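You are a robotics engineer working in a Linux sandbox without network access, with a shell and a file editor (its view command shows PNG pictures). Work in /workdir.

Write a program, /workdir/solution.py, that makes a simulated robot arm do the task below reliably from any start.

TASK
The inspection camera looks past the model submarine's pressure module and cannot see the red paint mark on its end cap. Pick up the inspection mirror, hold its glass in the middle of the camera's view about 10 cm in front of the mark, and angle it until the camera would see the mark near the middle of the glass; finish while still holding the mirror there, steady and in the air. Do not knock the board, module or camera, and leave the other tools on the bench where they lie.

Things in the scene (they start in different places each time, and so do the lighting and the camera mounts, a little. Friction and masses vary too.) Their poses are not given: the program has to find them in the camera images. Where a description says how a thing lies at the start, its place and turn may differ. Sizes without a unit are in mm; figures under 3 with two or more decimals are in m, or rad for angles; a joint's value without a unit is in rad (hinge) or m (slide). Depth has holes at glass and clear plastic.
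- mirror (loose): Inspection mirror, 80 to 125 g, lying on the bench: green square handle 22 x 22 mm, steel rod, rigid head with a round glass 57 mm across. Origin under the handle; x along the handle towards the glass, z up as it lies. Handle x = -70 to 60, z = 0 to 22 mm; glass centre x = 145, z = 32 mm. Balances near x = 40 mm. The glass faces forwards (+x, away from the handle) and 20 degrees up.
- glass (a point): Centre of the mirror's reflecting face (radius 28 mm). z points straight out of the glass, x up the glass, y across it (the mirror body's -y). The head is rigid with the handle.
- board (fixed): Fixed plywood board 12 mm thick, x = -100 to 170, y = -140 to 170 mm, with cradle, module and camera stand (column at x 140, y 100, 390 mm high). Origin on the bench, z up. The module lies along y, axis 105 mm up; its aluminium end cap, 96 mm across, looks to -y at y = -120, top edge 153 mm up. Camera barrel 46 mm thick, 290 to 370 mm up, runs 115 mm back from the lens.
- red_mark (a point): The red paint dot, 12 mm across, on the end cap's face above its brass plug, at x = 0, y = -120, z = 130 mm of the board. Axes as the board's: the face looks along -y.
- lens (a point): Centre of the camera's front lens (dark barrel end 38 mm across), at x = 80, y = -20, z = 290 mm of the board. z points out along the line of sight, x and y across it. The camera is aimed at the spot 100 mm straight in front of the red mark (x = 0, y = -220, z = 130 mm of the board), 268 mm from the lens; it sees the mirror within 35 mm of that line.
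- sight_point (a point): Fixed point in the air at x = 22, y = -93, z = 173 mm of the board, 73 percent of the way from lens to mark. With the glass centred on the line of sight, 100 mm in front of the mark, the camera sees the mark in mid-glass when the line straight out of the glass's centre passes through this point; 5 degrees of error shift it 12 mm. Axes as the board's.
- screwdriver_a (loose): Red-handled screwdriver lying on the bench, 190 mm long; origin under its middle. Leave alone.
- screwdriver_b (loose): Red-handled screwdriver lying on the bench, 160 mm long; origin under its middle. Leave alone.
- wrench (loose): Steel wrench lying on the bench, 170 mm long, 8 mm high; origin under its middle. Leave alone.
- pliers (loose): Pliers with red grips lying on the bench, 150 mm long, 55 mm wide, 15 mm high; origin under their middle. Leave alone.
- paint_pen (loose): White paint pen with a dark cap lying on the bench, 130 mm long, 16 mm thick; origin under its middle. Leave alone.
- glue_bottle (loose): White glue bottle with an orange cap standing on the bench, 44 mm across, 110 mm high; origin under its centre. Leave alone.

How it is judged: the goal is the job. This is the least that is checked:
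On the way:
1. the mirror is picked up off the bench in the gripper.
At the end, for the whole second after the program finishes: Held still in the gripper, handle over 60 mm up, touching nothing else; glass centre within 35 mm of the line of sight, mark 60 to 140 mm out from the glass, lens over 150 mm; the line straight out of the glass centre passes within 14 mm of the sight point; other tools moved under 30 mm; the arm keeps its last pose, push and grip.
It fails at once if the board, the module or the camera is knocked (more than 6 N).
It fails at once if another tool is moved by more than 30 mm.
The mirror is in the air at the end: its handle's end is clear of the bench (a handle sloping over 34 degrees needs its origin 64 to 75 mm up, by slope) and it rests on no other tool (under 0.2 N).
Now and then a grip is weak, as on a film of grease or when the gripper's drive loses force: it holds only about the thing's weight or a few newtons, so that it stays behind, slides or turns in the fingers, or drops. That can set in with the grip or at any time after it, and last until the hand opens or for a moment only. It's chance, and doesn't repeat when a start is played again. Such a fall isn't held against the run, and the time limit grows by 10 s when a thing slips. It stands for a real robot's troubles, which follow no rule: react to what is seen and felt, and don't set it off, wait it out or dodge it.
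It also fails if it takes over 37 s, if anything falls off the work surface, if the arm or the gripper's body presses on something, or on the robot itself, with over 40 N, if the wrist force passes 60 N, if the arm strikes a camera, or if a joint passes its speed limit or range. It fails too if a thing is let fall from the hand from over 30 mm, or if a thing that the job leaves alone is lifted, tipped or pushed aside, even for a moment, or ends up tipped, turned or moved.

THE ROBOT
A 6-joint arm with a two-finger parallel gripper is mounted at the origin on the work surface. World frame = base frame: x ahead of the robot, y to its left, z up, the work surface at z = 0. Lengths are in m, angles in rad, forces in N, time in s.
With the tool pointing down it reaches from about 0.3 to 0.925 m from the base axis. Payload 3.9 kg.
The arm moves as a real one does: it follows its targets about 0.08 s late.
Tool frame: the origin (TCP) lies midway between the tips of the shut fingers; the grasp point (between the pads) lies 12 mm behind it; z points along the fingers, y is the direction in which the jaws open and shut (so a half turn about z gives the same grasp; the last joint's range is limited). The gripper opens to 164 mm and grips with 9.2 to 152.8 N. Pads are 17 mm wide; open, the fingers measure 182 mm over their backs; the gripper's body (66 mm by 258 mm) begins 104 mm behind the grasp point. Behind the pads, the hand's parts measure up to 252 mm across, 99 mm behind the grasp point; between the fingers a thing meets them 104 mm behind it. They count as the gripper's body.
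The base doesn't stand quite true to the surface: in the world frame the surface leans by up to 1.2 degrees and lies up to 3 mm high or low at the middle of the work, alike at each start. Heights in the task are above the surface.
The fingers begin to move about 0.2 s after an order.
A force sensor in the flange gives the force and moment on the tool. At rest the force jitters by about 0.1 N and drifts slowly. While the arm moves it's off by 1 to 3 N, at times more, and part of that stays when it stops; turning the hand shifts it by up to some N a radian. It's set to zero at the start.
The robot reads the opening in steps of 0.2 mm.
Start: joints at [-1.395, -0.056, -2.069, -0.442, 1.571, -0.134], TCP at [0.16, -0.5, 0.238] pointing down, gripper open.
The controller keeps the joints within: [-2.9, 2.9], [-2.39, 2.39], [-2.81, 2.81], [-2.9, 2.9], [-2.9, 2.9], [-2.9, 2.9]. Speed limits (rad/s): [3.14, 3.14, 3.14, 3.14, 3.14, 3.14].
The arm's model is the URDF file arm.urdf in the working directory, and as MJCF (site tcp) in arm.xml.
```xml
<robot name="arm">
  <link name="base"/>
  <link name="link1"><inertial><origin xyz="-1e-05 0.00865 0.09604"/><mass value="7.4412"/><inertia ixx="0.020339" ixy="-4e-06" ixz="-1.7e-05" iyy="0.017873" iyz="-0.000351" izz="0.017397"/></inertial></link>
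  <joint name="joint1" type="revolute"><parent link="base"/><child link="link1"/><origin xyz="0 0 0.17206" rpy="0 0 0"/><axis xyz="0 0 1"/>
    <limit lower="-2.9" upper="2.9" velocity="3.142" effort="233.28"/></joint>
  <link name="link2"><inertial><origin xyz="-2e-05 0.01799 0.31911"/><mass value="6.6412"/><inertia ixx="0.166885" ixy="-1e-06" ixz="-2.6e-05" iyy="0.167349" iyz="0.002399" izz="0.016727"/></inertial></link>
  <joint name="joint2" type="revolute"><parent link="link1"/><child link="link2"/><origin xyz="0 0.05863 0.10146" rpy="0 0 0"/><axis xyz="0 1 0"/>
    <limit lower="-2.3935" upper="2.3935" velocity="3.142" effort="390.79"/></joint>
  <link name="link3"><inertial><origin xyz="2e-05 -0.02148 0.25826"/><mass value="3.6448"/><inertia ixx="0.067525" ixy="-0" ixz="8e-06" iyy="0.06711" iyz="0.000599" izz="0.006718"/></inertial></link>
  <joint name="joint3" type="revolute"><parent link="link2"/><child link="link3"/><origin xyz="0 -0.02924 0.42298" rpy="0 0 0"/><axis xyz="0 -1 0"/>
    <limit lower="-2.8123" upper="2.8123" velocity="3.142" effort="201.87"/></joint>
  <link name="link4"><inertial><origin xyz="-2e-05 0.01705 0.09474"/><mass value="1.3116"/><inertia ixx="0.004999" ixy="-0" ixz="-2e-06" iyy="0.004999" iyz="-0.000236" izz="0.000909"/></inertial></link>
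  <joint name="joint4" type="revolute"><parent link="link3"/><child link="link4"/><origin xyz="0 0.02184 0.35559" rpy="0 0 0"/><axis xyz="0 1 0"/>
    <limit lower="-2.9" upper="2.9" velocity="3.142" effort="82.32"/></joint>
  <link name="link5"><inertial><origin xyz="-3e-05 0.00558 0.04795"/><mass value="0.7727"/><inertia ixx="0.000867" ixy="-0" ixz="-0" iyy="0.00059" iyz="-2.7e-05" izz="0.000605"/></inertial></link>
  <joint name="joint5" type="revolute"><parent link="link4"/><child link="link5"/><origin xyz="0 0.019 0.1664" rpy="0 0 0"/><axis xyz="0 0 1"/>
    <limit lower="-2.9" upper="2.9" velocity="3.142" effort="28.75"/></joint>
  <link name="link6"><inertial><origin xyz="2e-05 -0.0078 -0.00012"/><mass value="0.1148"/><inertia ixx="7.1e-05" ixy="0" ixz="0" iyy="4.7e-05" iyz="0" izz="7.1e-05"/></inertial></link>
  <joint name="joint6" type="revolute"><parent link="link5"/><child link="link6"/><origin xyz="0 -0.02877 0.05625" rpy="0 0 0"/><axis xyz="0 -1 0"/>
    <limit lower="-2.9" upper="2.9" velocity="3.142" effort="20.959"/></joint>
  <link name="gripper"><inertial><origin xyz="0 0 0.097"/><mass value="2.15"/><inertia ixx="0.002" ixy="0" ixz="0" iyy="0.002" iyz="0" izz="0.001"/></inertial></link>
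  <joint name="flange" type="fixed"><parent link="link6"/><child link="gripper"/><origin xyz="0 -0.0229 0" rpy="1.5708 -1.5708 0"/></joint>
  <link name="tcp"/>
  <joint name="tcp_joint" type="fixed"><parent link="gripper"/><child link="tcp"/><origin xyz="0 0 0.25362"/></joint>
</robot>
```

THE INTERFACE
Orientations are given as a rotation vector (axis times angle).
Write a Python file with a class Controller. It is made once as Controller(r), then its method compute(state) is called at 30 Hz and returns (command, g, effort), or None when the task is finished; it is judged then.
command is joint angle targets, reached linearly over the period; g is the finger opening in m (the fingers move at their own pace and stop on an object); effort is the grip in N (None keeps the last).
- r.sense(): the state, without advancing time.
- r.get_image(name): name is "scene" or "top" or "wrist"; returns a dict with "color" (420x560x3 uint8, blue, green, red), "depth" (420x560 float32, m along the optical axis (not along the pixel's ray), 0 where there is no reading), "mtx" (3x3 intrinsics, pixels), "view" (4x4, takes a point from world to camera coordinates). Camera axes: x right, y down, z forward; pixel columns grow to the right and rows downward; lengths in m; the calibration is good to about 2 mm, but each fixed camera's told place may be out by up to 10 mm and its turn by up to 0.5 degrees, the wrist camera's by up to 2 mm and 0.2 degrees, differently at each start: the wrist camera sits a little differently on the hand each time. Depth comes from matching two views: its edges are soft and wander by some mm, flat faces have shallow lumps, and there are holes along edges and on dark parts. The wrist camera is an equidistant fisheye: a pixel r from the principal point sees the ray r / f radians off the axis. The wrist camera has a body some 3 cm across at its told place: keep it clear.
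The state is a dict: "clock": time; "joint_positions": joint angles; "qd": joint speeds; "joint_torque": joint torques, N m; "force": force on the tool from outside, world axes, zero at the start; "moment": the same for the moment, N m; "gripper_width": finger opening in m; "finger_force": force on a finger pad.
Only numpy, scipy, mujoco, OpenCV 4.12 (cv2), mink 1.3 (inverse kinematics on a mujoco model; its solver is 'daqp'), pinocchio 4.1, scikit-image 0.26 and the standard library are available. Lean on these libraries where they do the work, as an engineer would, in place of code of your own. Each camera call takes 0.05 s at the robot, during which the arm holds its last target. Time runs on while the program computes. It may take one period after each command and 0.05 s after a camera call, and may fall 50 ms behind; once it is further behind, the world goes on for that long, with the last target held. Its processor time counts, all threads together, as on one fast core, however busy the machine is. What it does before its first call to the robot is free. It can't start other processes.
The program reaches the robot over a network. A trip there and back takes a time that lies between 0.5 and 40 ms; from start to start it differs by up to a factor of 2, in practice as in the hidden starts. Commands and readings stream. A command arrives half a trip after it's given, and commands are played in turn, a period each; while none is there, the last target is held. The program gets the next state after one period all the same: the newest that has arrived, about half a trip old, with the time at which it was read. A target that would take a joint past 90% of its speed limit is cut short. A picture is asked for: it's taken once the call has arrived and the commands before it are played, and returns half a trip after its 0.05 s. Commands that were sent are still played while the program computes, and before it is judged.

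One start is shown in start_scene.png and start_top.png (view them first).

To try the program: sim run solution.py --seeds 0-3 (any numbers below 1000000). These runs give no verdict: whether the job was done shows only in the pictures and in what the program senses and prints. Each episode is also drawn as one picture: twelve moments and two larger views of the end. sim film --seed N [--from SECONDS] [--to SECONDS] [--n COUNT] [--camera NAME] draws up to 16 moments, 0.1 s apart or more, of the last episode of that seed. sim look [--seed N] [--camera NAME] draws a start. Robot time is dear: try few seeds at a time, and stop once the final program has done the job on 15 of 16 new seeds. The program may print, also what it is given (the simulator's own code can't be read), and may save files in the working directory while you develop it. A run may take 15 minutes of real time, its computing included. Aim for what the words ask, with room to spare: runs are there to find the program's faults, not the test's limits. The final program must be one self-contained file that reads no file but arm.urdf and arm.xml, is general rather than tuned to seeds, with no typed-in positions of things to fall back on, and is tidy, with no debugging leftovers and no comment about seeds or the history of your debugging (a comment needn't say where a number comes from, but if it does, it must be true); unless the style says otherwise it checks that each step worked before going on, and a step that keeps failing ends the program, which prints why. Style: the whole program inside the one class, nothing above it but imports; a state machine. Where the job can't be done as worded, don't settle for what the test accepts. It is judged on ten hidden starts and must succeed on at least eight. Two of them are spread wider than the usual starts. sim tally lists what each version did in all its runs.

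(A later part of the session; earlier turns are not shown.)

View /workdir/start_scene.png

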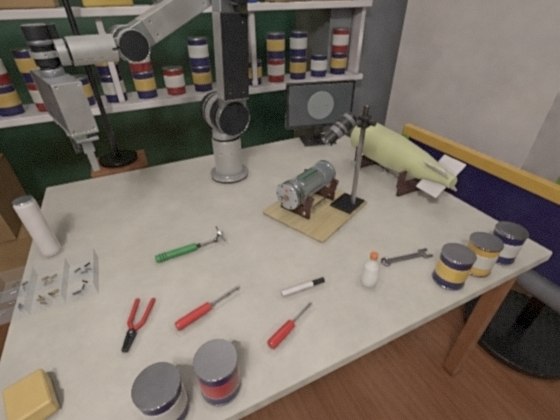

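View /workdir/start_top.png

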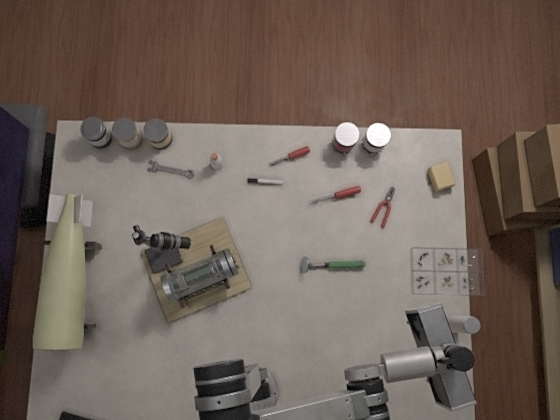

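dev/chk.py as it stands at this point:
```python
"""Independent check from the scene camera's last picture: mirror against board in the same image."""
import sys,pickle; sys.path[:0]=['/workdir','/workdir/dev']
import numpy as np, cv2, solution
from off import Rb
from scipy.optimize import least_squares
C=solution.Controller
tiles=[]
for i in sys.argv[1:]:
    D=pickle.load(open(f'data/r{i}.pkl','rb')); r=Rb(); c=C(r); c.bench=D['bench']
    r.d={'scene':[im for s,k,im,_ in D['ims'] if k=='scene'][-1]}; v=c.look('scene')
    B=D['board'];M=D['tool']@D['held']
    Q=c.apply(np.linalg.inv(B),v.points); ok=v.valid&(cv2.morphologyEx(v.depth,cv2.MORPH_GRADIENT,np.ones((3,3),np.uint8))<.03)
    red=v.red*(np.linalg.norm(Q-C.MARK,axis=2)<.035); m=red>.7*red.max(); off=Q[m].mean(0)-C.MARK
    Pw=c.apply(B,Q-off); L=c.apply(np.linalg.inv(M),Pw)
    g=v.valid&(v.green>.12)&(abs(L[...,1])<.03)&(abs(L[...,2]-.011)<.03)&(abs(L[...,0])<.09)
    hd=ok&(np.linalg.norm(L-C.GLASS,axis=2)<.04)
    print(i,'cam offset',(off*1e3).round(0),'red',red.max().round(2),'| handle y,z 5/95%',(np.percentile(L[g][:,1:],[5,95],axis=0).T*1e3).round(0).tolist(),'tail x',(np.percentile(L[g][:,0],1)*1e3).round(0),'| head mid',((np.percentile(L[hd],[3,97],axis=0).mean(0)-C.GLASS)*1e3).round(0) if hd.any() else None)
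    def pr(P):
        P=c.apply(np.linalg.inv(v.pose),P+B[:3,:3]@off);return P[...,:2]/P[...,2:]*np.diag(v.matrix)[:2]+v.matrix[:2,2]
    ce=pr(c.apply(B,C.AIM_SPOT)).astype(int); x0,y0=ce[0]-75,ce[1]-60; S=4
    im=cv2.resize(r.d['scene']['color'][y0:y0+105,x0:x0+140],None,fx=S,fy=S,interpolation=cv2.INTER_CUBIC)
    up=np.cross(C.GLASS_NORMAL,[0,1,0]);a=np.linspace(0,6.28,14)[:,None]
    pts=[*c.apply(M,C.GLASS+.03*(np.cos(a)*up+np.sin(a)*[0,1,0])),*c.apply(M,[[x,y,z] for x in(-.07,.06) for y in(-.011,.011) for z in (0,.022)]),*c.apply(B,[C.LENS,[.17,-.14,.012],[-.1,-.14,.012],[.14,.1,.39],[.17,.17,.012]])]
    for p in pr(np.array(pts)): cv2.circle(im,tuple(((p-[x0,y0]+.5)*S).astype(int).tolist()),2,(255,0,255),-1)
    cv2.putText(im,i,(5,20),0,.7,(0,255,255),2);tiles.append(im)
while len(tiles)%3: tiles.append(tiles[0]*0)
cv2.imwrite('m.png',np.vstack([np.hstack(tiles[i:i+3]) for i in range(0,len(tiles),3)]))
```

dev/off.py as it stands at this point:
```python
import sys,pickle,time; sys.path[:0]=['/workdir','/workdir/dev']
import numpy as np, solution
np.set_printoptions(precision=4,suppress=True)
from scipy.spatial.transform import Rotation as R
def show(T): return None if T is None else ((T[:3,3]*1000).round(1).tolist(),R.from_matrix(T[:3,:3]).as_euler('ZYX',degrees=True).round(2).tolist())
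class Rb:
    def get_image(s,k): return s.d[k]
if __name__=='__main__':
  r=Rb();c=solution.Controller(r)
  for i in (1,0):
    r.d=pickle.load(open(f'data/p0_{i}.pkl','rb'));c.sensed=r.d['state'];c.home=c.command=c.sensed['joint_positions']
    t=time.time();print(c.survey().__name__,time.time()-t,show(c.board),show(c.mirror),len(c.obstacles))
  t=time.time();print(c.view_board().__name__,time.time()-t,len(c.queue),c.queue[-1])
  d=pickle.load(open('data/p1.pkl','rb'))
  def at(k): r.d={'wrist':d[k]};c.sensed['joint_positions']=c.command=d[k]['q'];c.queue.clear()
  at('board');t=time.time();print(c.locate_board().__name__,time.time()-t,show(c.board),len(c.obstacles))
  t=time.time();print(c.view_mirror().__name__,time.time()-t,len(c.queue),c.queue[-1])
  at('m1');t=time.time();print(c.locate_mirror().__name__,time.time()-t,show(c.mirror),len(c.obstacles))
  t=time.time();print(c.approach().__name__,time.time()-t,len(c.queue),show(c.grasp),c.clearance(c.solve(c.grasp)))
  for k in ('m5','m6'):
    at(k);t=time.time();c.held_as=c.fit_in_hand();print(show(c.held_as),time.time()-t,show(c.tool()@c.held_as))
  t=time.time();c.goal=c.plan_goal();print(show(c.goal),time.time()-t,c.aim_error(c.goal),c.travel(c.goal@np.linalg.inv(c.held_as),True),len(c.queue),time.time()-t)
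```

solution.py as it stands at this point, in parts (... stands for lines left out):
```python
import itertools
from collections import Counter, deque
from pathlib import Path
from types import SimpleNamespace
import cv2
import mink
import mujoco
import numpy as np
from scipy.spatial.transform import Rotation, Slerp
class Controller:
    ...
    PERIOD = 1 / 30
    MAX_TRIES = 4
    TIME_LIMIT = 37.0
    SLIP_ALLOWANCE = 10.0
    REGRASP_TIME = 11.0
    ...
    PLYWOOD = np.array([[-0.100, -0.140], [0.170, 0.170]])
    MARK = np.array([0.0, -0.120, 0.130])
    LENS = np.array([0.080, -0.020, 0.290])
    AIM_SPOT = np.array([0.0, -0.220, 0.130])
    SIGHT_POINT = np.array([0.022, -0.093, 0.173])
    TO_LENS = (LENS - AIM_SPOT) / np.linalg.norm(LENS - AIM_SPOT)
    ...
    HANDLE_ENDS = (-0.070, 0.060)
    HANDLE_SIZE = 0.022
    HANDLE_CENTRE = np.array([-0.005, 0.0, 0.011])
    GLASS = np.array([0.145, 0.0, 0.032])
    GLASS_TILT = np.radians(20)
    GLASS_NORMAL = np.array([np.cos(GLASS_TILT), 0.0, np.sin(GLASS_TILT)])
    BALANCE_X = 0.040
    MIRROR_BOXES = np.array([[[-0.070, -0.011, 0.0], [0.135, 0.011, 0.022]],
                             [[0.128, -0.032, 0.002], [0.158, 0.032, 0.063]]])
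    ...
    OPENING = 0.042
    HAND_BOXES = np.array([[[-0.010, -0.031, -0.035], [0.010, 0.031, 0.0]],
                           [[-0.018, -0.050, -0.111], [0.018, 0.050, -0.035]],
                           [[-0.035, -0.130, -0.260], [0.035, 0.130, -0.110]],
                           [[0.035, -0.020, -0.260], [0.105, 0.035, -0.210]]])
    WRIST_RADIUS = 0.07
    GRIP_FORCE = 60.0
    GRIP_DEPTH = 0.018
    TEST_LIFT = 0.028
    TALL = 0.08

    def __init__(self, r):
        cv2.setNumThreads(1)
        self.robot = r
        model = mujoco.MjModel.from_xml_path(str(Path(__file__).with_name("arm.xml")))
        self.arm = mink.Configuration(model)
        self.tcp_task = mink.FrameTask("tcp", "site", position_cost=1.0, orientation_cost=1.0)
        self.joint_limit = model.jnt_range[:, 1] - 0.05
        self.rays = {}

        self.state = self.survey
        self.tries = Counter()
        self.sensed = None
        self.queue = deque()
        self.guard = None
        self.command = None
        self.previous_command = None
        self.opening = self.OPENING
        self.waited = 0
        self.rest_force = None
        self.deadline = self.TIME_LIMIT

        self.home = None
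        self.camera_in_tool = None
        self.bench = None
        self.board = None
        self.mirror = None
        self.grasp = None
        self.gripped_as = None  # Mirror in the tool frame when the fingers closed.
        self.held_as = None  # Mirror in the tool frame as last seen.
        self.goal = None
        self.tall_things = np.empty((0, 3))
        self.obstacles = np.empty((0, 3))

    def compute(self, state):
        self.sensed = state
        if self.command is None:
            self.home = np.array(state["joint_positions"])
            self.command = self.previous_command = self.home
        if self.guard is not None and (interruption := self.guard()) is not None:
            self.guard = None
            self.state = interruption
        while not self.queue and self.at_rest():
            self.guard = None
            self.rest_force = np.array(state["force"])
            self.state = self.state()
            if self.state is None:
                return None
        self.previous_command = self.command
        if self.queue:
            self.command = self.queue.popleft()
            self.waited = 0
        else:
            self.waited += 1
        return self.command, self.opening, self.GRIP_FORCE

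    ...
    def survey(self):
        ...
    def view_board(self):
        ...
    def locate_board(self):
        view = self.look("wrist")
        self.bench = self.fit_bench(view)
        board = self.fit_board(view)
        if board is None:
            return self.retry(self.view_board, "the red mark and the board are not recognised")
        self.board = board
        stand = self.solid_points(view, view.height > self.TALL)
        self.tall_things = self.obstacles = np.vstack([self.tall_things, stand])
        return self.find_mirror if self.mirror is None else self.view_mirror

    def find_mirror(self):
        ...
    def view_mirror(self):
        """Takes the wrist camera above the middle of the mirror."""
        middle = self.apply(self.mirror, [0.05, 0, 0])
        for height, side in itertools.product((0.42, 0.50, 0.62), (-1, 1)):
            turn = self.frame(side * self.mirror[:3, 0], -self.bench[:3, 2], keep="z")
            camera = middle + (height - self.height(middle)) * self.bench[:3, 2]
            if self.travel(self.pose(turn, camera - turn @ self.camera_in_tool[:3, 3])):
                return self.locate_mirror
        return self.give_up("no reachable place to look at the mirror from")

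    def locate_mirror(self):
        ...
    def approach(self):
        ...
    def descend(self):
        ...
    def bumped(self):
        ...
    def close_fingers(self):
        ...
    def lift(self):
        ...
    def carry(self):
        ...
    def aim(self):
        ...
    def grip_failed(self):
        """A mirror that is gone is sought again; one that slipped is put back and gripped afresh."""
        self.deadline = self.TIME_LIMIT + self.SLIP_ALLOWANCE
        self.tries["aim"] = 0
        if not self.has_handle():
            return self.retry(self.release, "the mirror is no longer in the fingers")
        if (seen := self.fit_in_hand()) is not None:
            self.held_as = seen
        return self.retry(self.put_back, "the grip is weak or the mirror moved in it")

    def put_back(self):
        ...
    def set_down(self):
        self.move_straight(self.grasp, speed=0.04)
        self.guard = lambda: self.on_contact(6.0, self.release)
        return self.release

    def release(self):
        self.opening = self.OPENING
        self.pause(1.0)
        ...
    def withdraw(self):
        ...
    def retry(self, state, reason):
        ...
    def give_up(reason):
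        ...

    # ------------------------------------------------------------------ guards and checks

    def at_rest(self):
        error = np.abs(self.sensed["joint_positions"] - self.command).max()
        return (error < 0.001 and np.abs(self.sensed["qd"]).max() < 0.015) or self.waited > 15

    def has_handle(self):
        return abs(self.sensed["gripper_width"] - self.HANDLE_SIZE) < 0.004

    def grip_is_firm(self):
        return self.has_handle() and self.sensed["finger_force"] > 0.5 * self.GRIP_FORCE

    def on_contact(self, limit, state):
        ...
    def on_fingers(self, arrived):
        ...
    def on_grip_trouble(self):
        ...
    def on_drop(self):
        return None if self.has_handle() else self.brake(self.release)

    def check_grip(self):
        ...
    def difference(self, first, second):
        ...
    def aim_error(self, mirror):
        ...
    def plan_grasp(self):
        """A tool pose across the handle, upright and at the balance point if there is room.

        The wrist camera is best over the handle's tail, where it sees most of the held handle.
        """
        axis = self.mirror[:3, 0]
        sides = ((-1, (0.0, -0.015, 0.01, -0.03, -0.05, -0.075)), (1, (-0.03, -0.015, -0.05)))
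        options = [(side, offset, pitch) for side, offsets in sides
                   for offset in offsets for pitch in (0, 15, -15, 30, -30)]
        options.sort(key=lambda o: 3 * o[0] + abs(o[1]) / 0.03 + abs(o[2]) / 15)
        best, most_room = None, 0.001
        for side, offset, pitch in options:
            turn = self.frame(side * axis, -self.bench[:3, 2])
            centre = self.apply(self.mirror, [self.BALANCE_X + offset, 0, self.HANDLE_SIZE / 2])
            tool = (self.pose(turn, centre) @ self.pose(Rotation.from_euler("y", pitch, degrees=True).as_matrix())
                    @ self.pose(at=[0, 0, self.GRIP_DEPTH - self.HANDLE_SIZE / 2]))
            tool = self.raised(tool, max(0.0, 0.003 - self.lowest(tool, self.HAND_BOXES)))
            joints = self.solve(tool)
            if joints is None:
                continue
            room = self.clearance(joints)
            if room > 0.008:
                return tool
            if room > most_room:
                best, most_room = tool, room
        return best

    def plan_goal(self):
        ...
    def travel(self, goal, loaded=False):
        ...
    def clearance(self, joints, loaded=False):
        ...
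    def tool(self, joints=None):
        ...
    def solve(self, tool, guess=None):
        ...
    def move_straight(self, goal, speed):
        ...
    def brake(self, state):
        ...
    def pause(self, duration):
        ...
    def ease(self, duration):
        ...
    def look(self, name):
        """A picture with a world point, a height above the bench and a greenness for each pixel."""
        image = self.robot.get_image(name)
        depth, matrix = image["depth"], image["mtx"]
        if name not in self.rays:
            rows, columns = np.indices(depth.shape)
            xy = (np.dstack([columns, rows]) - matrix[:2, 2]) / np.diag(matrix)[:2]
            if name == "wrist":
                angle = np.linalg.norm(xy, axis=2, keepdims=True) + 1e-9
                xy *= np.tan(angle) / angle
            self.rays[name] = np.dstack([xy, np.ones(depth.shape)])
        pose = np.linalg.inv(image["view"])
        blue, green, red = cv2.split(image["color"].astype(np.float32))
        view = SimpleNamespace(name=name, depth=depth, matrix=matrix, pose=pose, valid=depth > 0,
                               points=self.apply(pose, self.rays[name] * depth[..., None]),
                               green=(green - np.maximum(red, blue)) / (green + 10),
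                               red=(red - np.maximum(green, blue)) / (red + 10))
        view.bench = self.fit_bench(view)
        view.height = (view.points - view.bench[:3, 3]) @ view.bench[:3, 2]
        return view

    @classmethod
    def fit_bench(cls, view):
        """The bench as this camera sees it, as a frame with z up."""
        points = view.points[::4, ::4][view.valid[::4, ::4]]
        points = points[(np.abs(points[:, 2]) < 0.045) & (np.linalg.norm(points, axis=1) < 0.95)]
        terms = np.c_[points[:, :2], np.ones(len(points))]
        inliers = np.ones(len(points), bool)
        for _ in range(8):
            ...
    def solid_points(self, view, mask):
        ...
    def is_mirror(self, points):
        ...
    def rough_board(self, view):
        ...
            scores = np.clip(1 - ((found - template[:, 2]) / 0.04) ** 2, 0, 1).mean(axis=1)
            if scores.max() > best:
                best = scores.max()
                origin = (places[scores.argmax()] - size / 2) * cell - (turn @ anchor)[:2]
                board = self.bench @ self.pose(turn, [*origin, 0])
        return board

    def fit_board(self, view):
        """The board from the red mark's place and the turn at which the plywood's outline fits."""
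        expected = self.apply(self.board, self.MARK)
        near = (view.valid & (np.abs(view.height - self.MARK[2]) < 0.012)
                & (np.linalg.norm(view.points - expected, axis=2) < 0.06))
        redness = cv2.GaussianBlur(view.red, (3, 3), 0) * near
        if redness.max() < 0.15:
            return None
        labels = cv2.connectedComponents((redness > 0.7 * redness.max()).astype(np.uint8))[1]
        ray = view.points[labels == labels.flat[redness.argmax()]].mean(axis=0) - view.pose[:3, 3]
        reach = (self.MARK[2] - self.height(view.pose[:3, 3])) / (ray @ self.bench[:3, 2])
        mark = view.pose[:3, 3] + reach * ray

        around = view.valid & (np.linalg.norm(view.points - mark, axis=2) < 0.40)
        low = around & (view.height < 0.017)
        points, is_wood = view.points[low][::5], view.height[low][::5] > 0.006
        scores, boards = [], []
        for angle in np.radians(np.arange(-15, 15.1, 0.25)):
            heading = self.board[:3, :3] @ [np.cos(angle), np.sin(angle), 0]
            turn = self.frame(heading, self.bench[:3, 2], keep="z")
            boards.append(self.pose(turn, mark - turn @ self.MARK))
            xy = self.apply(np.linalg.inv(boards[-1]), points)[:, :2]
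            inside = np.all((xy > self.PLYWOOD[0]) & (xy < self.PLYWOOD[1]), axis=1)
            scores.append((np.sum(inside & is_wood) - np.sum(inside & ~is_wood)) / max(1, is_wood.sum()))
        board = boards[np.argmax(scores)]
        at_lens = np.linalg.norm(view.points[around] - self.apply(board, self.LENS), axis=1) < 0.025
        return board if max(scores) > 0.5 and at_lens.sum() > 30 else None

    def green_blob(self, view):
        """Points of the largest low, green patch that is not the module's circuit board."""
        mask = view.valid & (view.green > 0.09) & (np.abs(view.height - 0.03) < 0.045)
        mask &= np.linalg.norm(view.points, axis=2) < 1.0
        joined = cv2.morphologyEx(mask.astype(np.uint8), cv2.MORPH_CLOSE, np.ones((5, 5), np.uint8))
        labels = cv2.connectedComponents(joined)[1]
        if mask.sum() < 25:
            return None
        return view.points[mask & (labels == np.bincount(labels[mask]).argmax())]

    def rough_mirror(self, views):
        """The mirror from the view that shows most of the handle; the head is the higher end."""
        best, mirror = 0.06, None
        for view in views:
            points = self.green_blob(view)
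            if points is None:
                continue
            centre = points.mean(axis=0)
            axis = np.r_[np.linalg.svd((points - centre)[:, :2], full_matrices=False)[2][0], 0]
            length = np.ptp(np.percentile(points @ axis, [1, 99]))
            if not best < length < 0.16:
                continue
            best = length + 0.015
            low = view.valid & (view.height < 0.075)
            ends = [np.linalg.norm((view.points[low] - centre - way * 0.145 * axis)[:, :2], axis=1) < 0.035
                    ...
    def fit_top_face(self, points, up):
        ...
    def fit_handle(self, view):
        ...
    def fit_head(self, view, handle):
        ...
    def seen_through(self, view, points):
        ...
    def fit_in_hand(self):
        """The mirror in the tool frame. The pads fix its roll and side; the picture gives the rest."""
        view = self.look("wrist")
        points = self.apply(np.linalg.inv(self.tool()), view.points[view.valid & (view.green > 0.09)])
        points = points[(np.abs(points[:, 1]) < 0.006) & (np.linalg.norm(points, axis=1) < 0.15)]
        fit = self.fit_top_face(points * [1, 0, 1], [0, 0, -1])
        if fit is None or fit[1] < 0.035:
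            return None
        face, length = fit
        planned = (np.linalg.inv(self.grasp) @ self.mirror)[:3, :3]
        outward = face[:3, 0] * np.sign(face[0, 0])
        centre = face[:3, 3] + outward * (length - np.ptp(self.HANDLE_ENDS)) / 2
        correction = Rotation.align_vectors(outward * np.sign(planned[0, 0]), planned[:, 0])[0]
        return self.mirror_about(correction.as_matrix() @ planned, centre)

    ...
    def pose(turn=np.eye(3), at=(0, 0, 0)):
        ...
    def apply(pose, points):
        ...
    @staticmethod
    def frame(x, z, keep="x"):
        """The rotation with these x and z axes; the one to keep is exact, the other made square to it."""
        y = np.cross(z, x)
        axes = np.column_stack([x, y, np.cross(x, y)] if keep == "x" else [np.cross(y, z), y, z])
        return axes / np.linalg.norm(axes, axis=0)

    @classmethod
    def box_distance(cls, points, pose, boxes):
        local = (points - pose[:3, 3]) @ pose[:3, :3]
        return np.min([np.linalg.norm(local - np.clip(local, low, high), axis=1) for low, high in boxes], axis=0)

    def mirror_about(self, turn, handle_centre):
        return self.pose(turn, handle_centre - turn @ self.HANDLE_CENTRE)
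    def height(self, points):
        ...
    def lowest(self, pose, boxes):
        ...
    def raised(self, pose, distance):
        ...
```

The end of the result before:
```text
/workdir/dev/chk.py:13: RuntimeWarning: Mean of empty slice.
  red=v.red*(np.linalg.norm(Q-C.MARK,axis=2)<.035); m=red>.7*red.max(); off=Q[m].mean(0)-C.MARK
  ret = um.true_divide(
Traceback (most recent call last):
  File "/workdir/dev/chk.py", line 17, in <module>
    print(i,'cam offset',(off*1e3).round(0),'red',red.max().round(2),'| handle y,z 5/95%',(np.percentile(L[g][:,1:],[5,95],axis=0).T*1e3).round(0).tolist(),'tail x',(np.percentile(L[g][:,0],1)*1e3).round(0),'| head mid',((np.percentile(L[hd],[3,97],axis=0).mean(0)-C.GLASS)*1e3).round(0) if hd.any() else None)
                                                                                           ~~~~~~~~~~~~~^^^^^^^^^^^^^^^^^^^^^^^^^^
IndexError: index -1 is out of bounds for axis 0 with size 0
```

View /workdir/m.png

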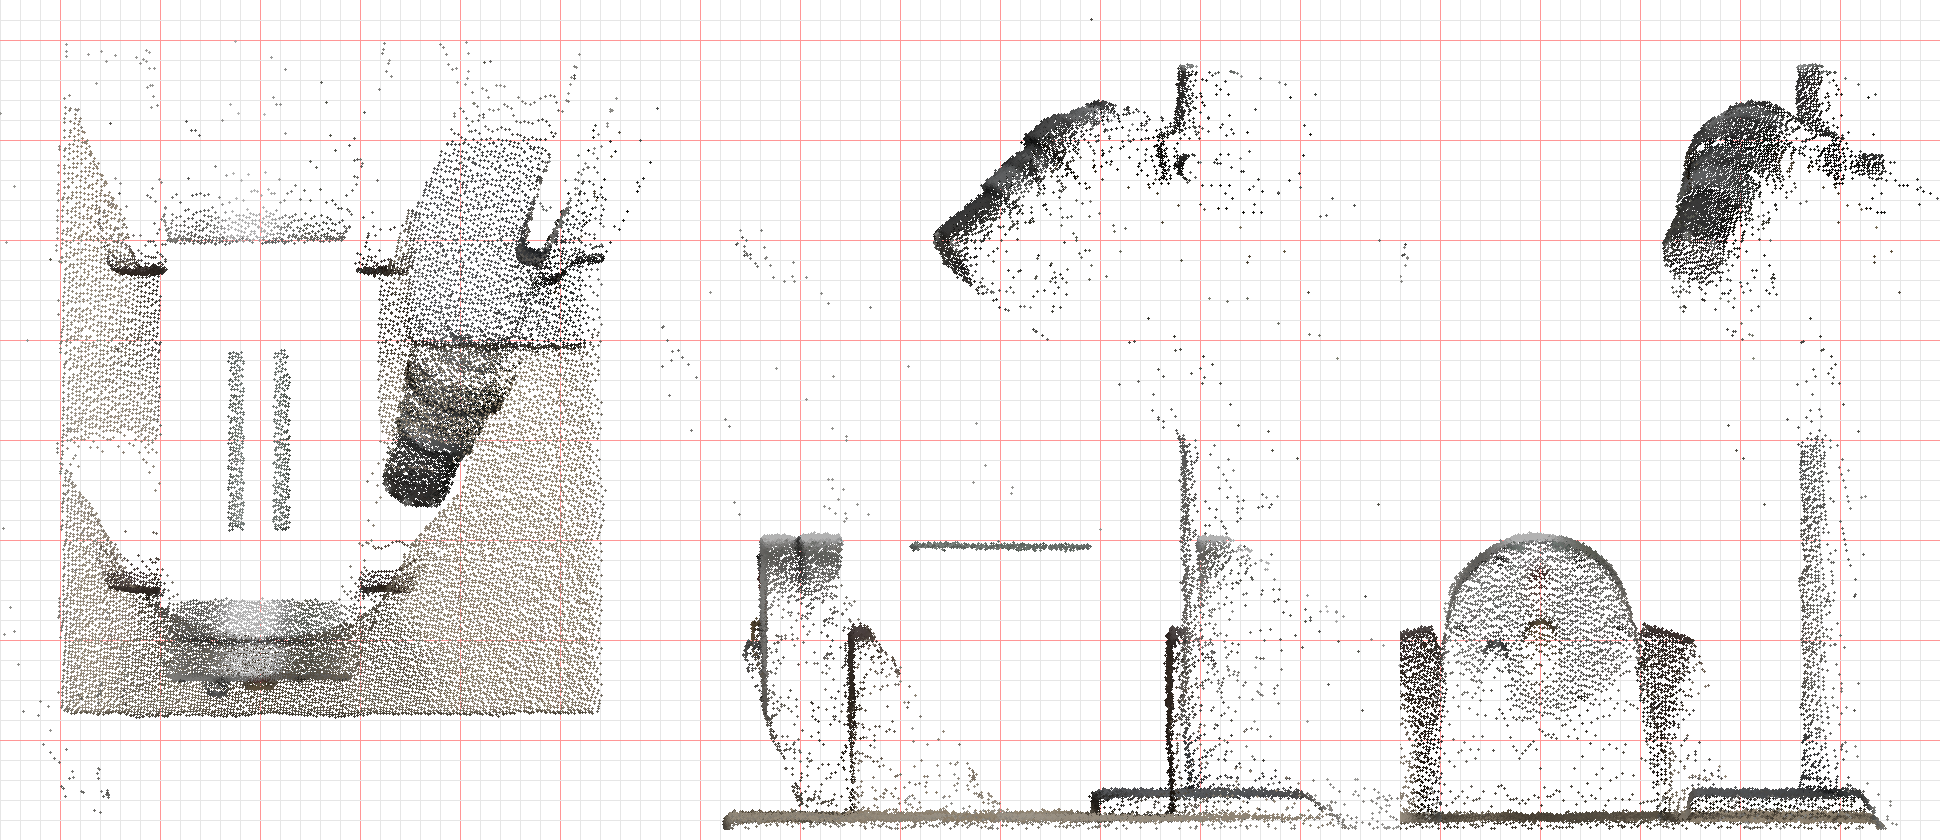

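```bash
cd /workdir; python - <<'E'
s=open('dev/chk.py').read()
s=s.replace("""    red=v.red*(np.linalg.norm(Q-C.MARK,axis=2)<.035); m=red>.7*red.max(); off=Q[m].mean(0)-C.MARK
""","""    r0=Rb();r0.d={'scene':[im for s,k,im,_ in D['ims'] if k=='scene'][0]};c.robot=r0;v0=c.look('scene');Q0=c.apply(np.linalg.inv(B),v0.points)
    red=v0.red*(np.linalg.norm(Q0-C.MARK,axis=2)<.035); m=red>.7*red.max(); off=Q0[m].mean(0)-C.MARK
""")
open('dev/chk.py','w').write(s)
E
python dev/chk.py 0 1 2 3
```

View /workdir/m.png

```text
0 cam offset [ -3.   7. -18.] red 0.16 | handle y,z 5/95% [[-12.0, 11.0], [27.0, 39.0]] tail x -70.0 | head mid None
1 cam offset [  9.   3. -28.] red 0.12 | handle y,z 5/95% [[-5.0, 21.0], [35.0, 41.0]] tail x -37.0 | head mid [-10.  -7.  37.]
2 cam offset [  2.  -2. -12.] red 0.17 | handle y,z 5/95% [[-11.0, 6.0], [22.0, 33.0]] tail x -68.0 | head mid None
3 cam offset [  0.  -0. -14.] red 0.1 | handle y,z 5/95% [[-9.0, 16.0], [33.0, 41.0]] tail x -68.0 | head mid [ -9. -16.  25.]
```

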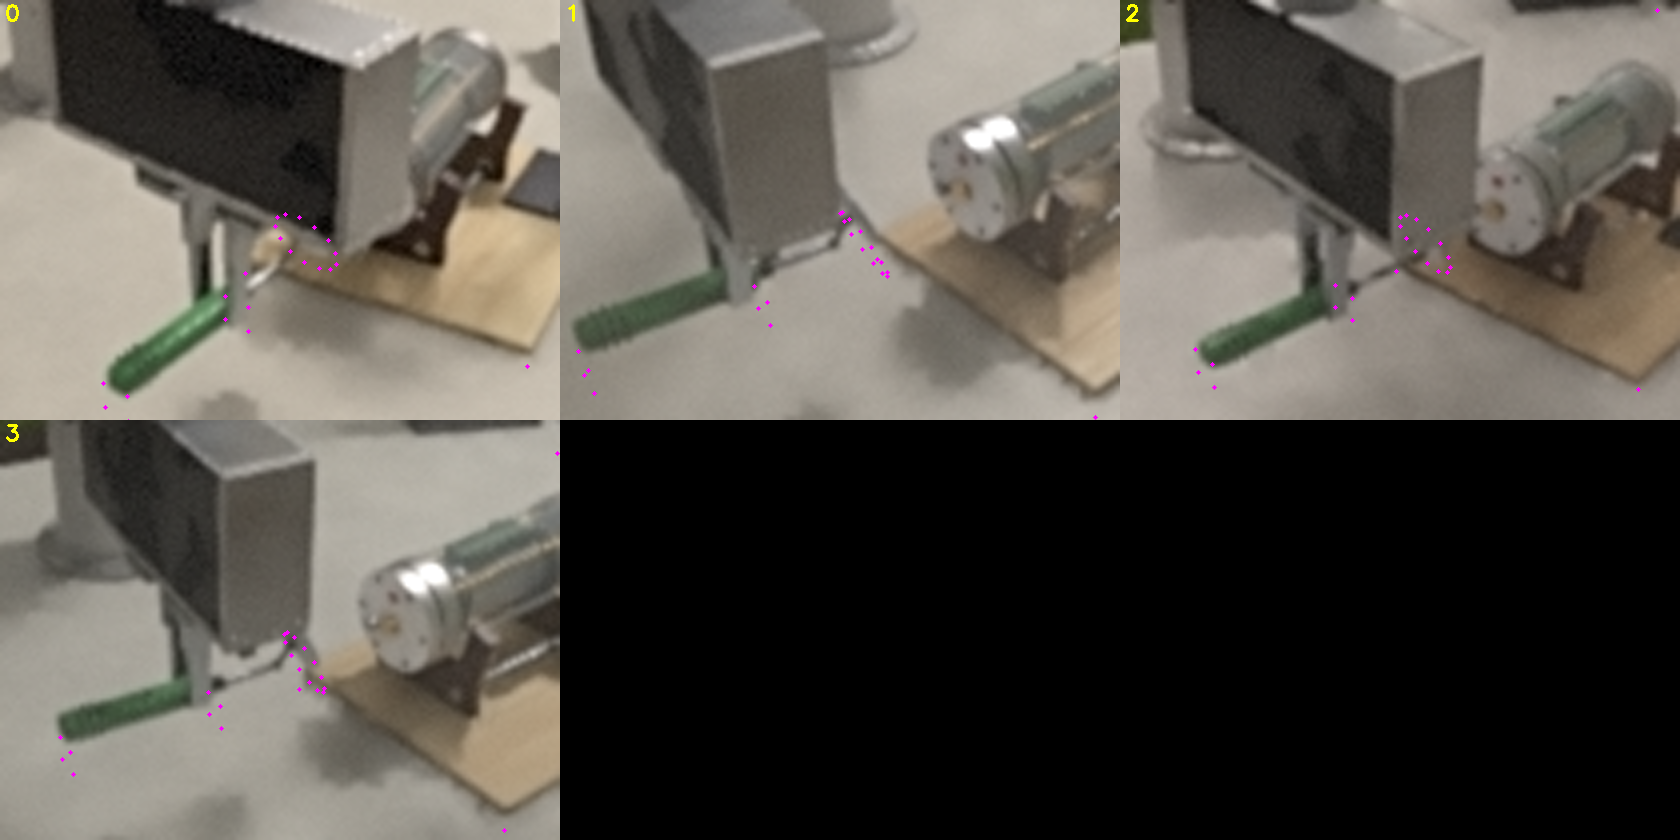

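```bash
cd /workdir; python - <<'E'
s=open('dev/chk.py').read()
s=s.replace("""    red=v0.red*(np.linalg.norm(Q0-C.MARK,axis=2)<.035); m=red>.7*red.max(); off=Q0[m].mean(0)-C.MARK
""","""    ok0=v0.valid&(cv2.morphologyEx(v0.depth,cv2.MORPH_GRADIENT,np.ones((3,3),np.uint8))<.015)
    def sdf(o,X):
        X=X-o;a=np.hypot(X[:,0],X[:,2]-.105)-.048;b=abs(X[:,1]+.1)-.02
        return np.hypot(np.maximum(a,0),np.maximum(b,0))+np.minimum(np.maximum(a,b),0)
    off=np.array([0,0,c.height(c.apply(v0.bench,[*B[:2,3],0]))])
    for gate in (.02,.01,.005):
        X=Q0[ok0&(Q0[...,1]-off[1]<-.088)];X=X[abs(sdf(off,X))<gate];off=least_squares(sdf,off,args=(X,),loss='soft_l1',f_scale=.001).x
""")
a=s.index("    print(i,"); b=s.index("    def pr")
s=s[:a]+"""    from scipy.spatial.transform import Rotation as R
    def hs(p,X):
        X=R.from_rotvec([0,p[2],p[3]]).inv().apply(X-C.HANDLE_CENTRE-[0,p[0],p[1]]);q=abs(X[:,1:])-.008
        return np.linalg.norm(np.maximum(q,0),axis=1)+np.minimum(q.max(1),0)-.003
    X=L[g&(cv2.morphologyEx(v.depth,cv2.MORPH_GRADIENT,np.ones((3,3),np.uint8))<.02)]
    if len(X)>25:
        p=least_squares(lambda p:hs([*p,0,0],X),[0,0],loss='soft_l1',f_scale=.001).x
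        print(i,'cam offset',(off*1e3).round(0),'handle seen minus believed (y,z) mm',(p*1e3).round(1),'n',len(X))
    else: print(i,'handle too small')
"""+s[b:]
open('dev/chk.py','w').write(s)
E
python dev/chk.py 0 1 2 3
```

View /workdir/m.png

```text
0 cam offset [-3. 10. -1.] handle seen minus believed (y,z) mm [ 0.7 -1.7] n 171
1 cam offset [ 6.  7. -1.] handle seen minus believed (y,z) mm [ 4.  -1.4] n 113
2 cam offset [-1.  0. -1.] handle seen minus believed (y,z) mm [-2.4 -1.5] n 120
3 cam offset [-1.  3. 10.] handle seen minus believed (y,z) mm [ 2.7 -2.4] n 110
```

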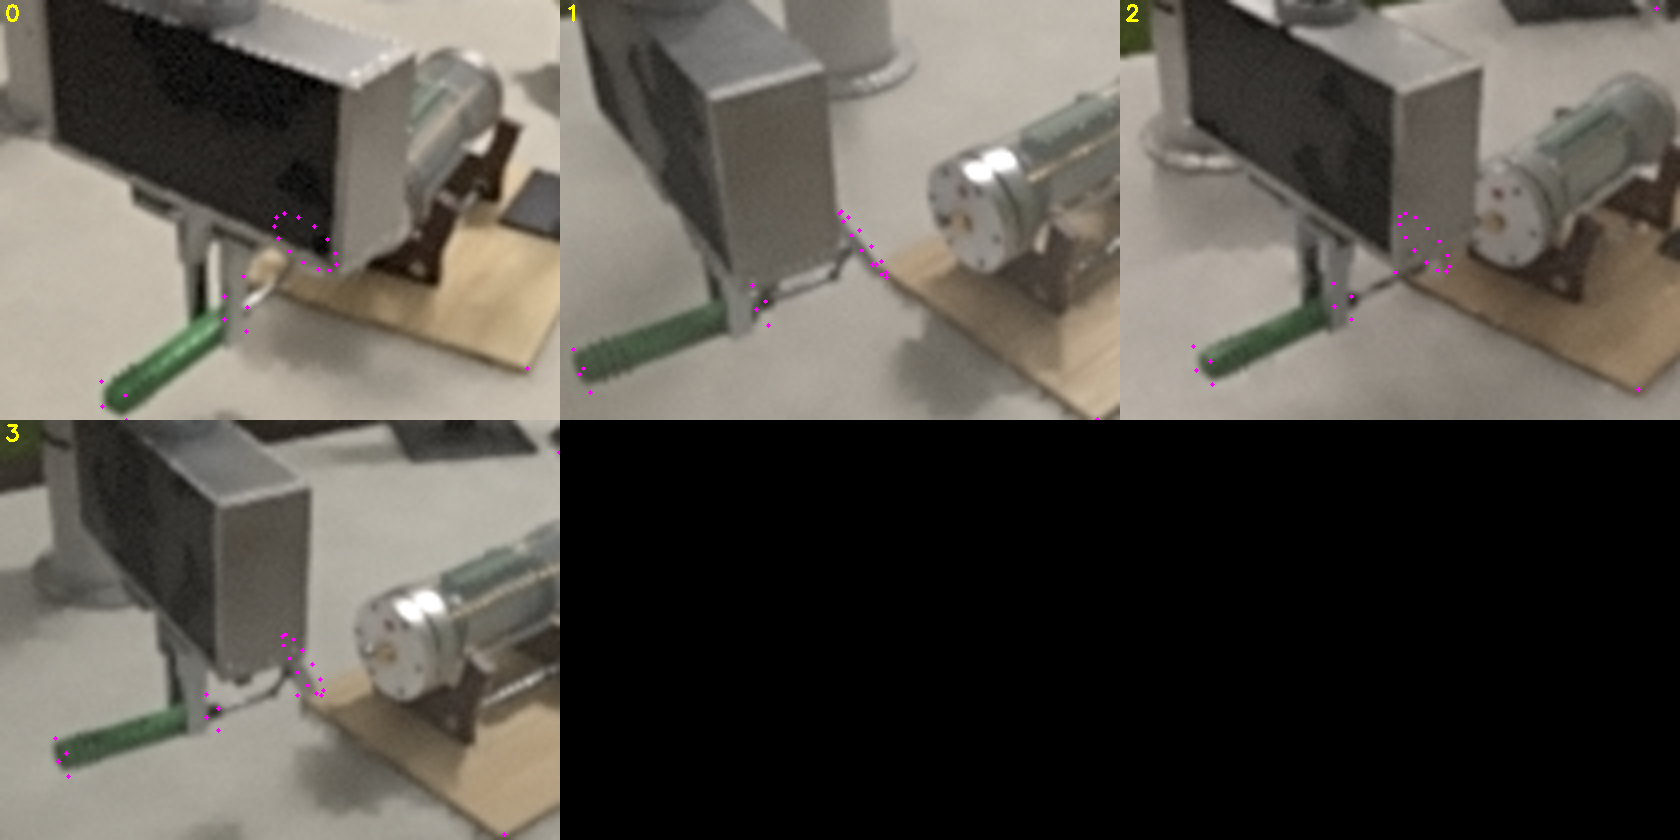

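```bash
cd /workdir; cat > dev/marg.py <<'E'
import sys,pickle; sys.path[:0]=['/workdir','/workdir/dev']
import numpy as np, cv2, solution
from off import Rb,show
C=solution.Controller
def spy(fn,*a):
    loc={}
    def tr(f,e,arg):
        if f.f_code is fn.__func__.__code__:
            def l(f,e,arg):
                if e=='return': loc.update(f.f_locals)
                if 'score' in f.f_locals: loc.setdefault('all',set()).add(round(float(f.f_locals['score']),2))
                return l
            return l
    sys.settrace(tr); o=fn(*a); sys.settrace(None); return o,loc
for i in sys.argv[1:]:
    D=pickle.load(open(f'data/r{i}.pkl','rb')); r=Rb(); c=C(r); c.bench=D['bench']
    def V(state,cam,n=0):
        s,k,im,st=[x for x in D['ims'] if x[0]==state and x[1]==cam][n]; r.d={cam:im}; c.sensed=st; return c.look(cam)
    top=V('survey','top'); b,l=spy(c.rough_board,top); rel=show(np.linalg.inv(D['board'])@b); c.board=b
    b2,l2=spy(c.fit_board,V('locate_board','wrist'))
    v=V('locate_mirror','wrist'); h,l3=spy(c.fit_handle,v); m,l4=spy(c.fit_head,v,h)
    rm=[c.rough_mirror([x]) for x in (top,V('survey','scene'))]
    g=c.green_blob(top)
    print(i,'rough',round(l['best'],2),rel[0][:2],rel[1][0],'| red',round(float(l2['redness'].max()),2),'wood',round(max(l2['scores']),2),'lens',l2['at_lens'].sum(),'| len',round(l3['fit'][1],4),'head',sorted(l4['all'])[-2:],'| rough mirror',[None if x is None else (np.round(show(np.linalg.inv(m)@x)[0][:2]).tolist(),round(show(np.linalg.inv(m)@x)[1][0])) for x in rm],len(g), 'green',np.median(v.green[v.green>.09]).round(2),np.median(top.green[(top.green>.09)&(abs(top.height-.02)<.02)]).round(2))
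E
python dev/marg.py 0 1 2 3
python - <<'E'
import sys,pickle; sys.path[:0]=['/workdir','/workdir/dev']
import numpy as np, cv2, solution
from off import Rb
out=[]
for i in range(4):
    D=pickle.load(open(f'data/r{i}.pkl','rb')); out.append(np.hstack([im['color'][:290] for s,k,im,_ in D['ims'] if s in('locate_board','locate_mirror','carry')]))
cv2.imwrite('m.png',np.vstack(out))
E
```

View /workdir/m.png

```text
0 rough 0.97 [11.4, -4.8] -6.75 | red 0.19 wood 0.82 lens 741 | len 0.1289 head [0.0, 0.97] | rough mirror [([-6.0, -6.0], 0), ([-2.0, -4.0], 0)] 259 green 0.21 0.2
1 rough 0.97 [5.2, -6.1] -4.0 | red 0.33 wood 0.81 lens 708 | len 0.129 head [0.0, 1.0] | rough mirror [([4.0, 0.0], -1), ([-6.0, -7.0], 0)] 201 green 0.23 0.16
2 rough 0.98 [-7.8, -0.1] -10.25 | red 0.38 wood 0.89 lens 750 | len 0.1291 head [0.0, 1.0] | rough mirror [([-5.0, 5.0], 1), ([-3.0, -8.0], 2)] 224 green 0.14 0.13
3 rough 0.98 [2.3, -1.7] -6.5 | red 0.37 wood 0.93 lens 787 | len 0.1284 head [0.0, 1.0] | rough mirror [([-3.0, -2.0], -1), ([-5.0, 2.0], 0)] 245 green 0.23 0.19
```

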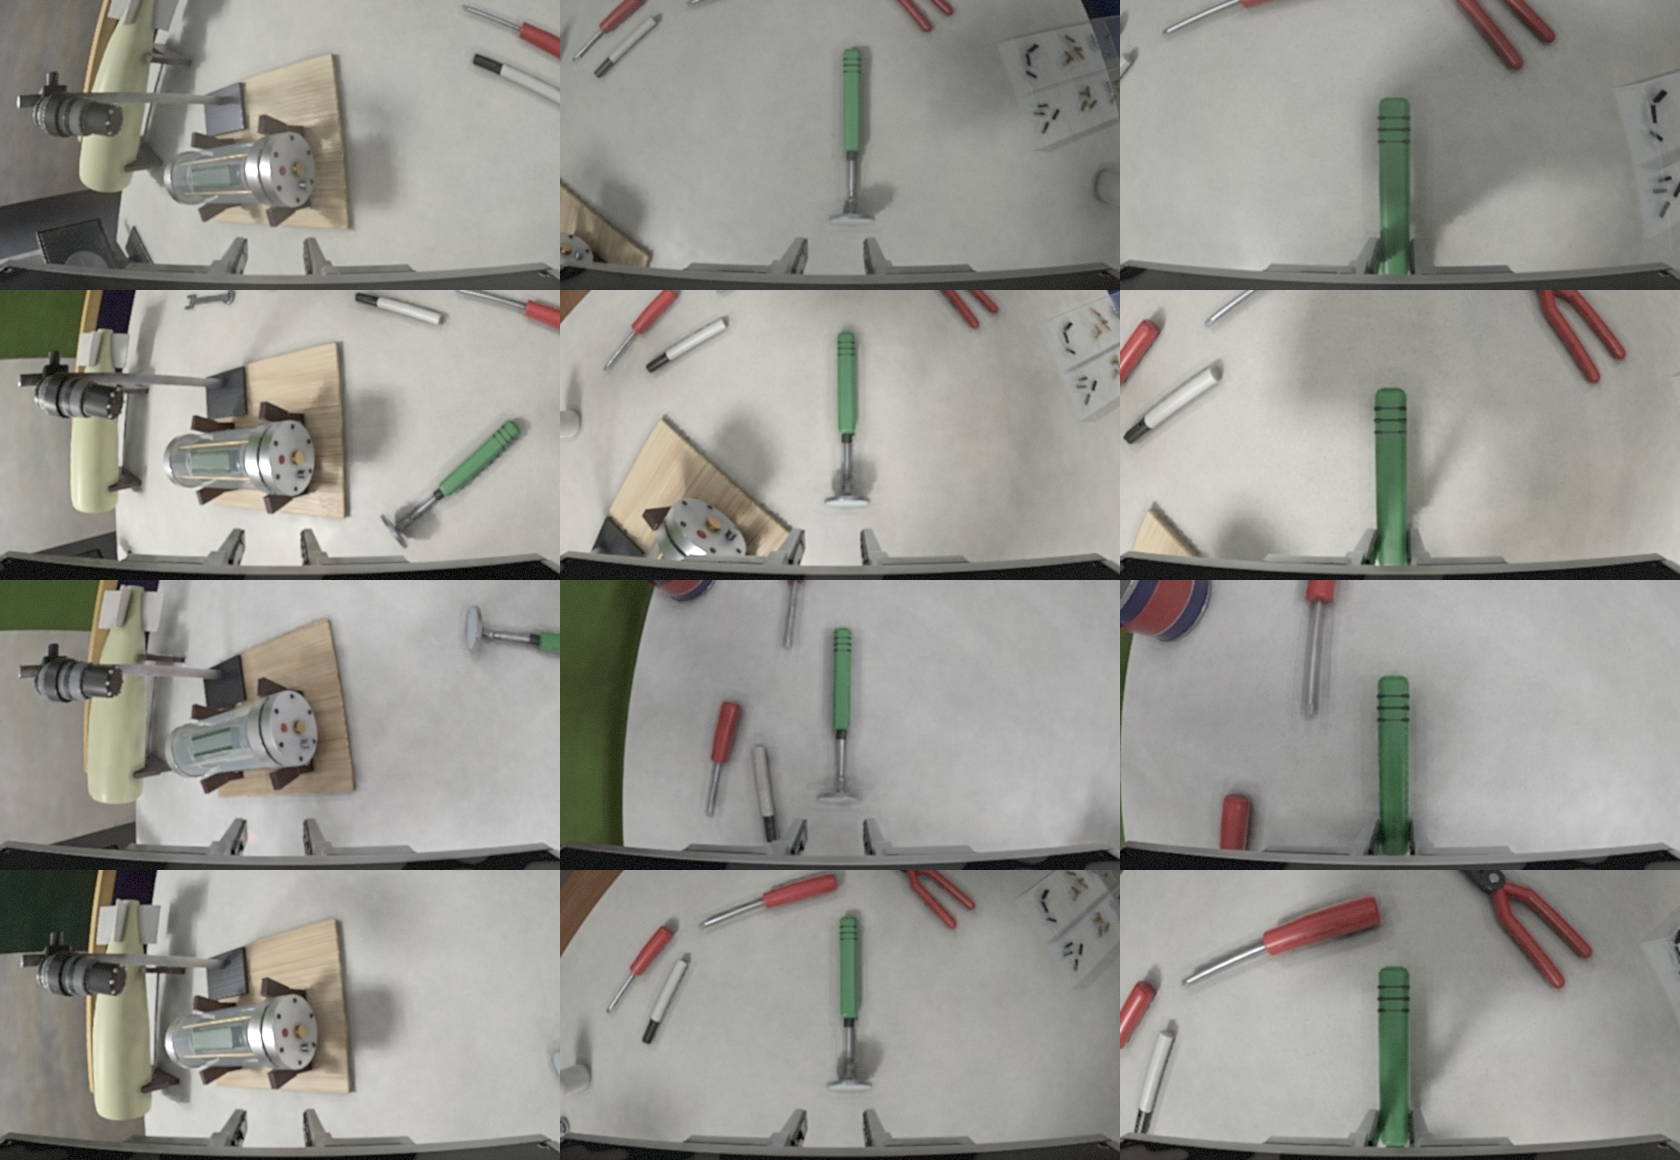

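```bash
cd /workdir; python - <<'E'
s=open('solution.py').read()
def rep(a,b):
    global s
    assert s.count(a)==1,(s.count(a),a)
    s=s.replace(a,b)
def between(a,b,new):
    global s
    i=s.index(a);j=s.index(b,i);s=s[:i]+new+s[j:]
rep("from scipy.spatial.transform","from scipy.optimize import least_squares\nfrom scipy.spatial.transform")
rep("""    LENS = np""","""    CAP_CENTRE = np.array([0.0, -0.100, 0.105])
    CAP_RADIUS = 0.048
    CAP_HALF_LENGTH = 0.020
    LENS = np""")
rep("        self.deadline = self.TIME_LIMIT\n\n","\n")
rep("        self.deadline = self.TIME_LIMIT + self.SLIP_ALLOWANCE\n","")
rep("    GRIP_DEPTH","    LIGHT_GRIP = 10.0\n    GRIP_DEPTH")
rep("    TALL = 0.08\n","    TALL = 0.08\n    MIN_GREEN = 0.07\n")
rep("        self.waited = 0\n        self.rest_force","        self.effort = self.GRIP_FORCE\n        self.waited = 0\n        self.rest_force")
rep("return self.command, self.opening, self.GRIP_FORCE","return self.command, self.opening, self.effort")
rep('"the red mark and the board are not recognised"','"the end cap, plywood and lens are not recognised"')
between("    def fit_board(","    def green_blob",'''    def fit_board(self, view):
        """The board from the end cap's place and the plywood's outline, checked against the lens."""
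        board = self.board
        around = view.valid & (np.linalg.norm(view.points - self.apply(board, self.MARK), axis=2) < 0.40)
        points, heights = view.points[around], view.height[around]
        for gate, sweep in ((0.03, 25.0), (0.01, 5.0), (0.004, 1.0)):
            local = self.apply(np.linalg.inv(board), points[heights > self.CAP_CENTRE[2]])
            cap = local[np.abs(self.cap_distance((0, 0), local)) < gate]
            if len(cap) < 200:
                return None
            shift = least_squares(self.cap_distance, (0.0, 0.0), args=(cap,), loss="soft_l1", f_scale=0.001).x
            board, fit = self.fit_outline(board @ self.pose(at=[*shift, 0]), points, heights, sweep)
        at_lens = np.linalg.norm(points - self.apply(board, self.LENS), axis=1) < 0.025
        return self.centre_on_mark(view, board) if fit > 0.5 and at_lens.sum() > 30 else None

    def cap_distance(self, shift, points):
        """Signed distance of points in the board frame from the end cap, shifted along the bench."""
        local = points - self.CAP_CENTRE - [*shift, 0]
        return np.maximum(np.hypot(local[:, 0], local[:, 2]) - self.CAP_RADIUS,
                          np.abs(local[:, 1]) - self.CAP_HALF_LENGTH)

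    def fit_outline(self, board, points, heights, sweep):
        """Turns the board about the mark until its outline holds the most plywood and the least bench."""
        low = heights < 0.017
        points, is_wood = points[low][::5], heights[low][::5] > 0.006
        mark = self.apply(board, self.MARK)
        mark += (self.MARK[2] - self.height(mark)) * self.bench[:3, 2]
        boards, fits = [], []
        for angle in np.radians(np.linspace(-sweep, sweep, 21)):
            turn = self.frame(board[:3, :3] @ [np.cos(angle), np.sin(angle), 0], self.bench[:3, 2], keep="z")
            boards.append(self.pose(turn, mark - turn @ self.MARK))
            xy = self.apply(np.linalg.inv(boards[-1]), points)[:, :2]
            inside = np.all((xy > self.PLYWOOD[0]) & (xy < self.PLYWOOD[1]), axis=1)
            fits.append((np.sum(inside & is_wood) - np.sum(inside & ~is_wood)) / max(1, is_wood.sum()))
        return boards[np.argmax(fits)], max(fits)

    def centre_on_mark(self, view, board):
        """Shifts the board onto the red dot, unless glare washes the dot out."""
        mark = self.apply(board, self.MARK)
        near = view.valid & (np.linalg.norm(view.points - mark, axis=2) < 0.012)
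        red = view.red[near]
        if len(red) < 20 or red.max() - np.median(red) < 0.08:
            return board
        ray = view.points[near][red > (red.max() + np.median(red)) / 2].mean(axis=0) - view.pose[:3, 3]
        reach = (self.MARK[2] - self.height(view.pose[:3, 3])) / (ray @ self.bench[:3, 2])
        return self.pose(at=view.pose[:3, 3] + reach * ray - mark) @ board

''')
between("        blue, green, red = cv2.split","    @classmethod\n    def fit_bench",'''        view = SimpleNamespace(depth=depth, matrix=matrix, pose=pose, valid=depth > 0,
                               points=self.apply(pose, self.rays[name] * depth[..., None]))
        bench = self.fit_bench(view)
        view.height = (view.points - bench[:3, 3]) @ bench[:3, 2]
        grey = np.median(image["color"][view.valid & (np.abs(view.height) < 0.004)][::16], axis=0)
        blue, green, red = cv2.split((image["color"] * (grey.mean() / grey)).astype(np.float32))
        view.green = (green - np.maximum(red, blue)) / (green + 10)
        view.red = (red - np.maximum(green, blue)) / (red + 10)
        return view

''')
rep("a height above the bench and a greenness for each pixel.","a height above the bench and colour measures for each pixel.")
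s=s.replace("view.green > 0.09","view.green > self.MIN_GREEN")
rep('''        middle = self.apply(self.mirror, [0.05, 0, 0])
        for height, side in itertools.product((0.42, 0.50, 0.62), (-1, 1)):
''','''        retries = self.tries["find_mirror"] + self.tries["view_mirror"]
        middle = self.apply(self.mirror, [0.05, 0.03 * (0, 1, -1)[retries % 3], 0])
        for height, side in itertools.product((0.42, 0.50, 0.62), (-1, 1)):
''')
rep('''above the middle of the mirror."""''','''above the middle of the mirror, or a little aside on a retry."""''')
rep('''        if not self.has_handle():
            return self.retry(self.release, "the mirror is no''','''        if self.hand_is_empty():
            return self.retry(self.release, "the mirror is no''')
rep("return None if self.has_handle() else self.brake(self.release)","return self.brake(self.release) if self.hand_is_empty() else None")
rep("    def has_handle(self):",'''    def hand_is_empty(self):
        return self.sensed["gripper_width"] < 0.002

    def has_handle(self):''')
rep('''        self.guard = lambda: self.on_contact(6.0, self.release)
        return self.release

    def release(self):
        self.opening = self.OPENING
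''','''        self.guard = lambda: self.on_contact(5.0, self.lay_flat)
        return self.release

    def lay_flat(self):
        """One end has touched down early: a light grip lets the mirror pivot onto the bench."""
        if np.linalg.norm((self.tool() - self.grasp)[:3, 3]) > 0.008:
            self.effort = self.LIGHT_GRIP
            self.pause(0.3)
            self.move_straight(self.grasp, speed=0.04)
            self.guard = lambda: self.on_contact(8.0, self.release)
        return self.release

    def release(self):
        self.opening, self.effort = self.OPENING, self.GRIP_FORCE
''')
open('solution.py','w').write(s)
s=open('dev/marg.py').read()
rep("round(float(l2['redness'].max()),2),'wood',round(max(l2['scores']),2)","np.round(show(np.linalg.inv(l2['board'])@b2)[0],1).tolist(),'vs run',show(np.linalg.inv(D['board'])@b2)[1][0],(1e3*(c.apply(b2,C.MARK)-c.apply(D['board'],C.MARK))).round(1),'wood',round(l2['fit'],2),len(l2['cap'])")
open('dev/marg.py','w').write(s)
E
python dev/marg.py 0 1 2 3; python dev/off.py
```

```text
0 rough 0.97 [11.4, -4.8] -6.75 | red [-0.6, -0.5, -0.0] vs run 0.25 [-0.1 -0.1 -0.2] wood 0.83 3089 lens 743 | len 0.1289 head [0.0, 0.97] | rough mirror [([-6.0, -6.0], 0), ([1.0, -3.0], 1)] 301 green 0.18 0.17
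1 rough 0.97 [5.2, -6.1] -4.0 | red [-0.5, 0.7, 0.0] vs run -0.2 [-0.2  1.  -0.9] wood 0.8 3117 lens 709 | len 0.129 head [0.0, 1.0] | rough mirror [([4.0, 1.0], -1), ([-6.0, -7.0], 0)] 241 green 0.2 0.15
2 rough 0.98 [-7.8, -0.1] -10.25 | red [-0.3, -0.4, -0.0] vs run 0.25 [ 0.3 -0.2  0.3] wood 0.89 3157 lens 754 | len 0.1291 head [0.0, 1.0] | rough mirror [([-5.0, 5.0], 1), ([-5.0, -6.0], 1)] 265 green 0.14 0.15
3 rough 0.98 [2.3, -1.7] -6.5 | red [-0.2, -1.6, 0.0] vs run -0.6 [ 0.3 -0.7  0.3] wood 0.94 3134 lens 800 | len 0.1284 head [0.0, 1.0] | rough mirror [([-3.0, -2.0], -1), ([-4.0, 2.0], 1)] 288 green 0.21 0.17
view_board 0.10602426528930664 ([521.0, 243.6, 6.1], [42.0, -0.66, 0.36]) ([458.0, -381.3, -2.0], [109.3, 0.0, -0.47]) 6239
view_board 0.08703970909118652 ([389.0, 248.0, 8.9], [8.99, -0.48, 0.67]) ([562.5, -285.4, 3.2], [139.59, 0.0, -0.8]) 6238
locate_board 0.005278110504150391 38 [-0.5284 -0.2742 -2.0685  0.2402  2.0804 -0.8112]
view_mirror 0.10320210456848145 ([387.1, 249.5, 9.1], [15.19, -0.6, 0.71]) 11313
locate_mirror 0.010361671447753906 38 [-0.5479 -0.0312 -2.2059 -0.6022  1.5869  0.1574]
approach 0.051209211349487305 ([559.8, -285.1, 2.0], [139.7, -0.16, -0.88]) 12730
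descend 0.009111166000366211 23 ([529.3, -259.2, 6.1], [-40.3, 0.16, -179.12]) 0.11951564798624664
([38.7, 0.0, 5.2], [-180.0, 0.27, -180.0]) 0.014680862426757812 ([558.8, -285.6, 1.9], [140.04, -0.27, 0.0])
([38.3, 0.0, 5.3], [-180.0, 0.22, -180.0]) 0.014403343200683594 ([558.3, -285.2, 104.4], [140.04, -0.25, 0.01])
([457.7, -109.4, 106.3], [95.36, 0.75, -0.47]) 0.009818077087402344 (np.float64(0.0), np.float64(2.0978681678024108e-17)) True 73 0.03110790252685547
```

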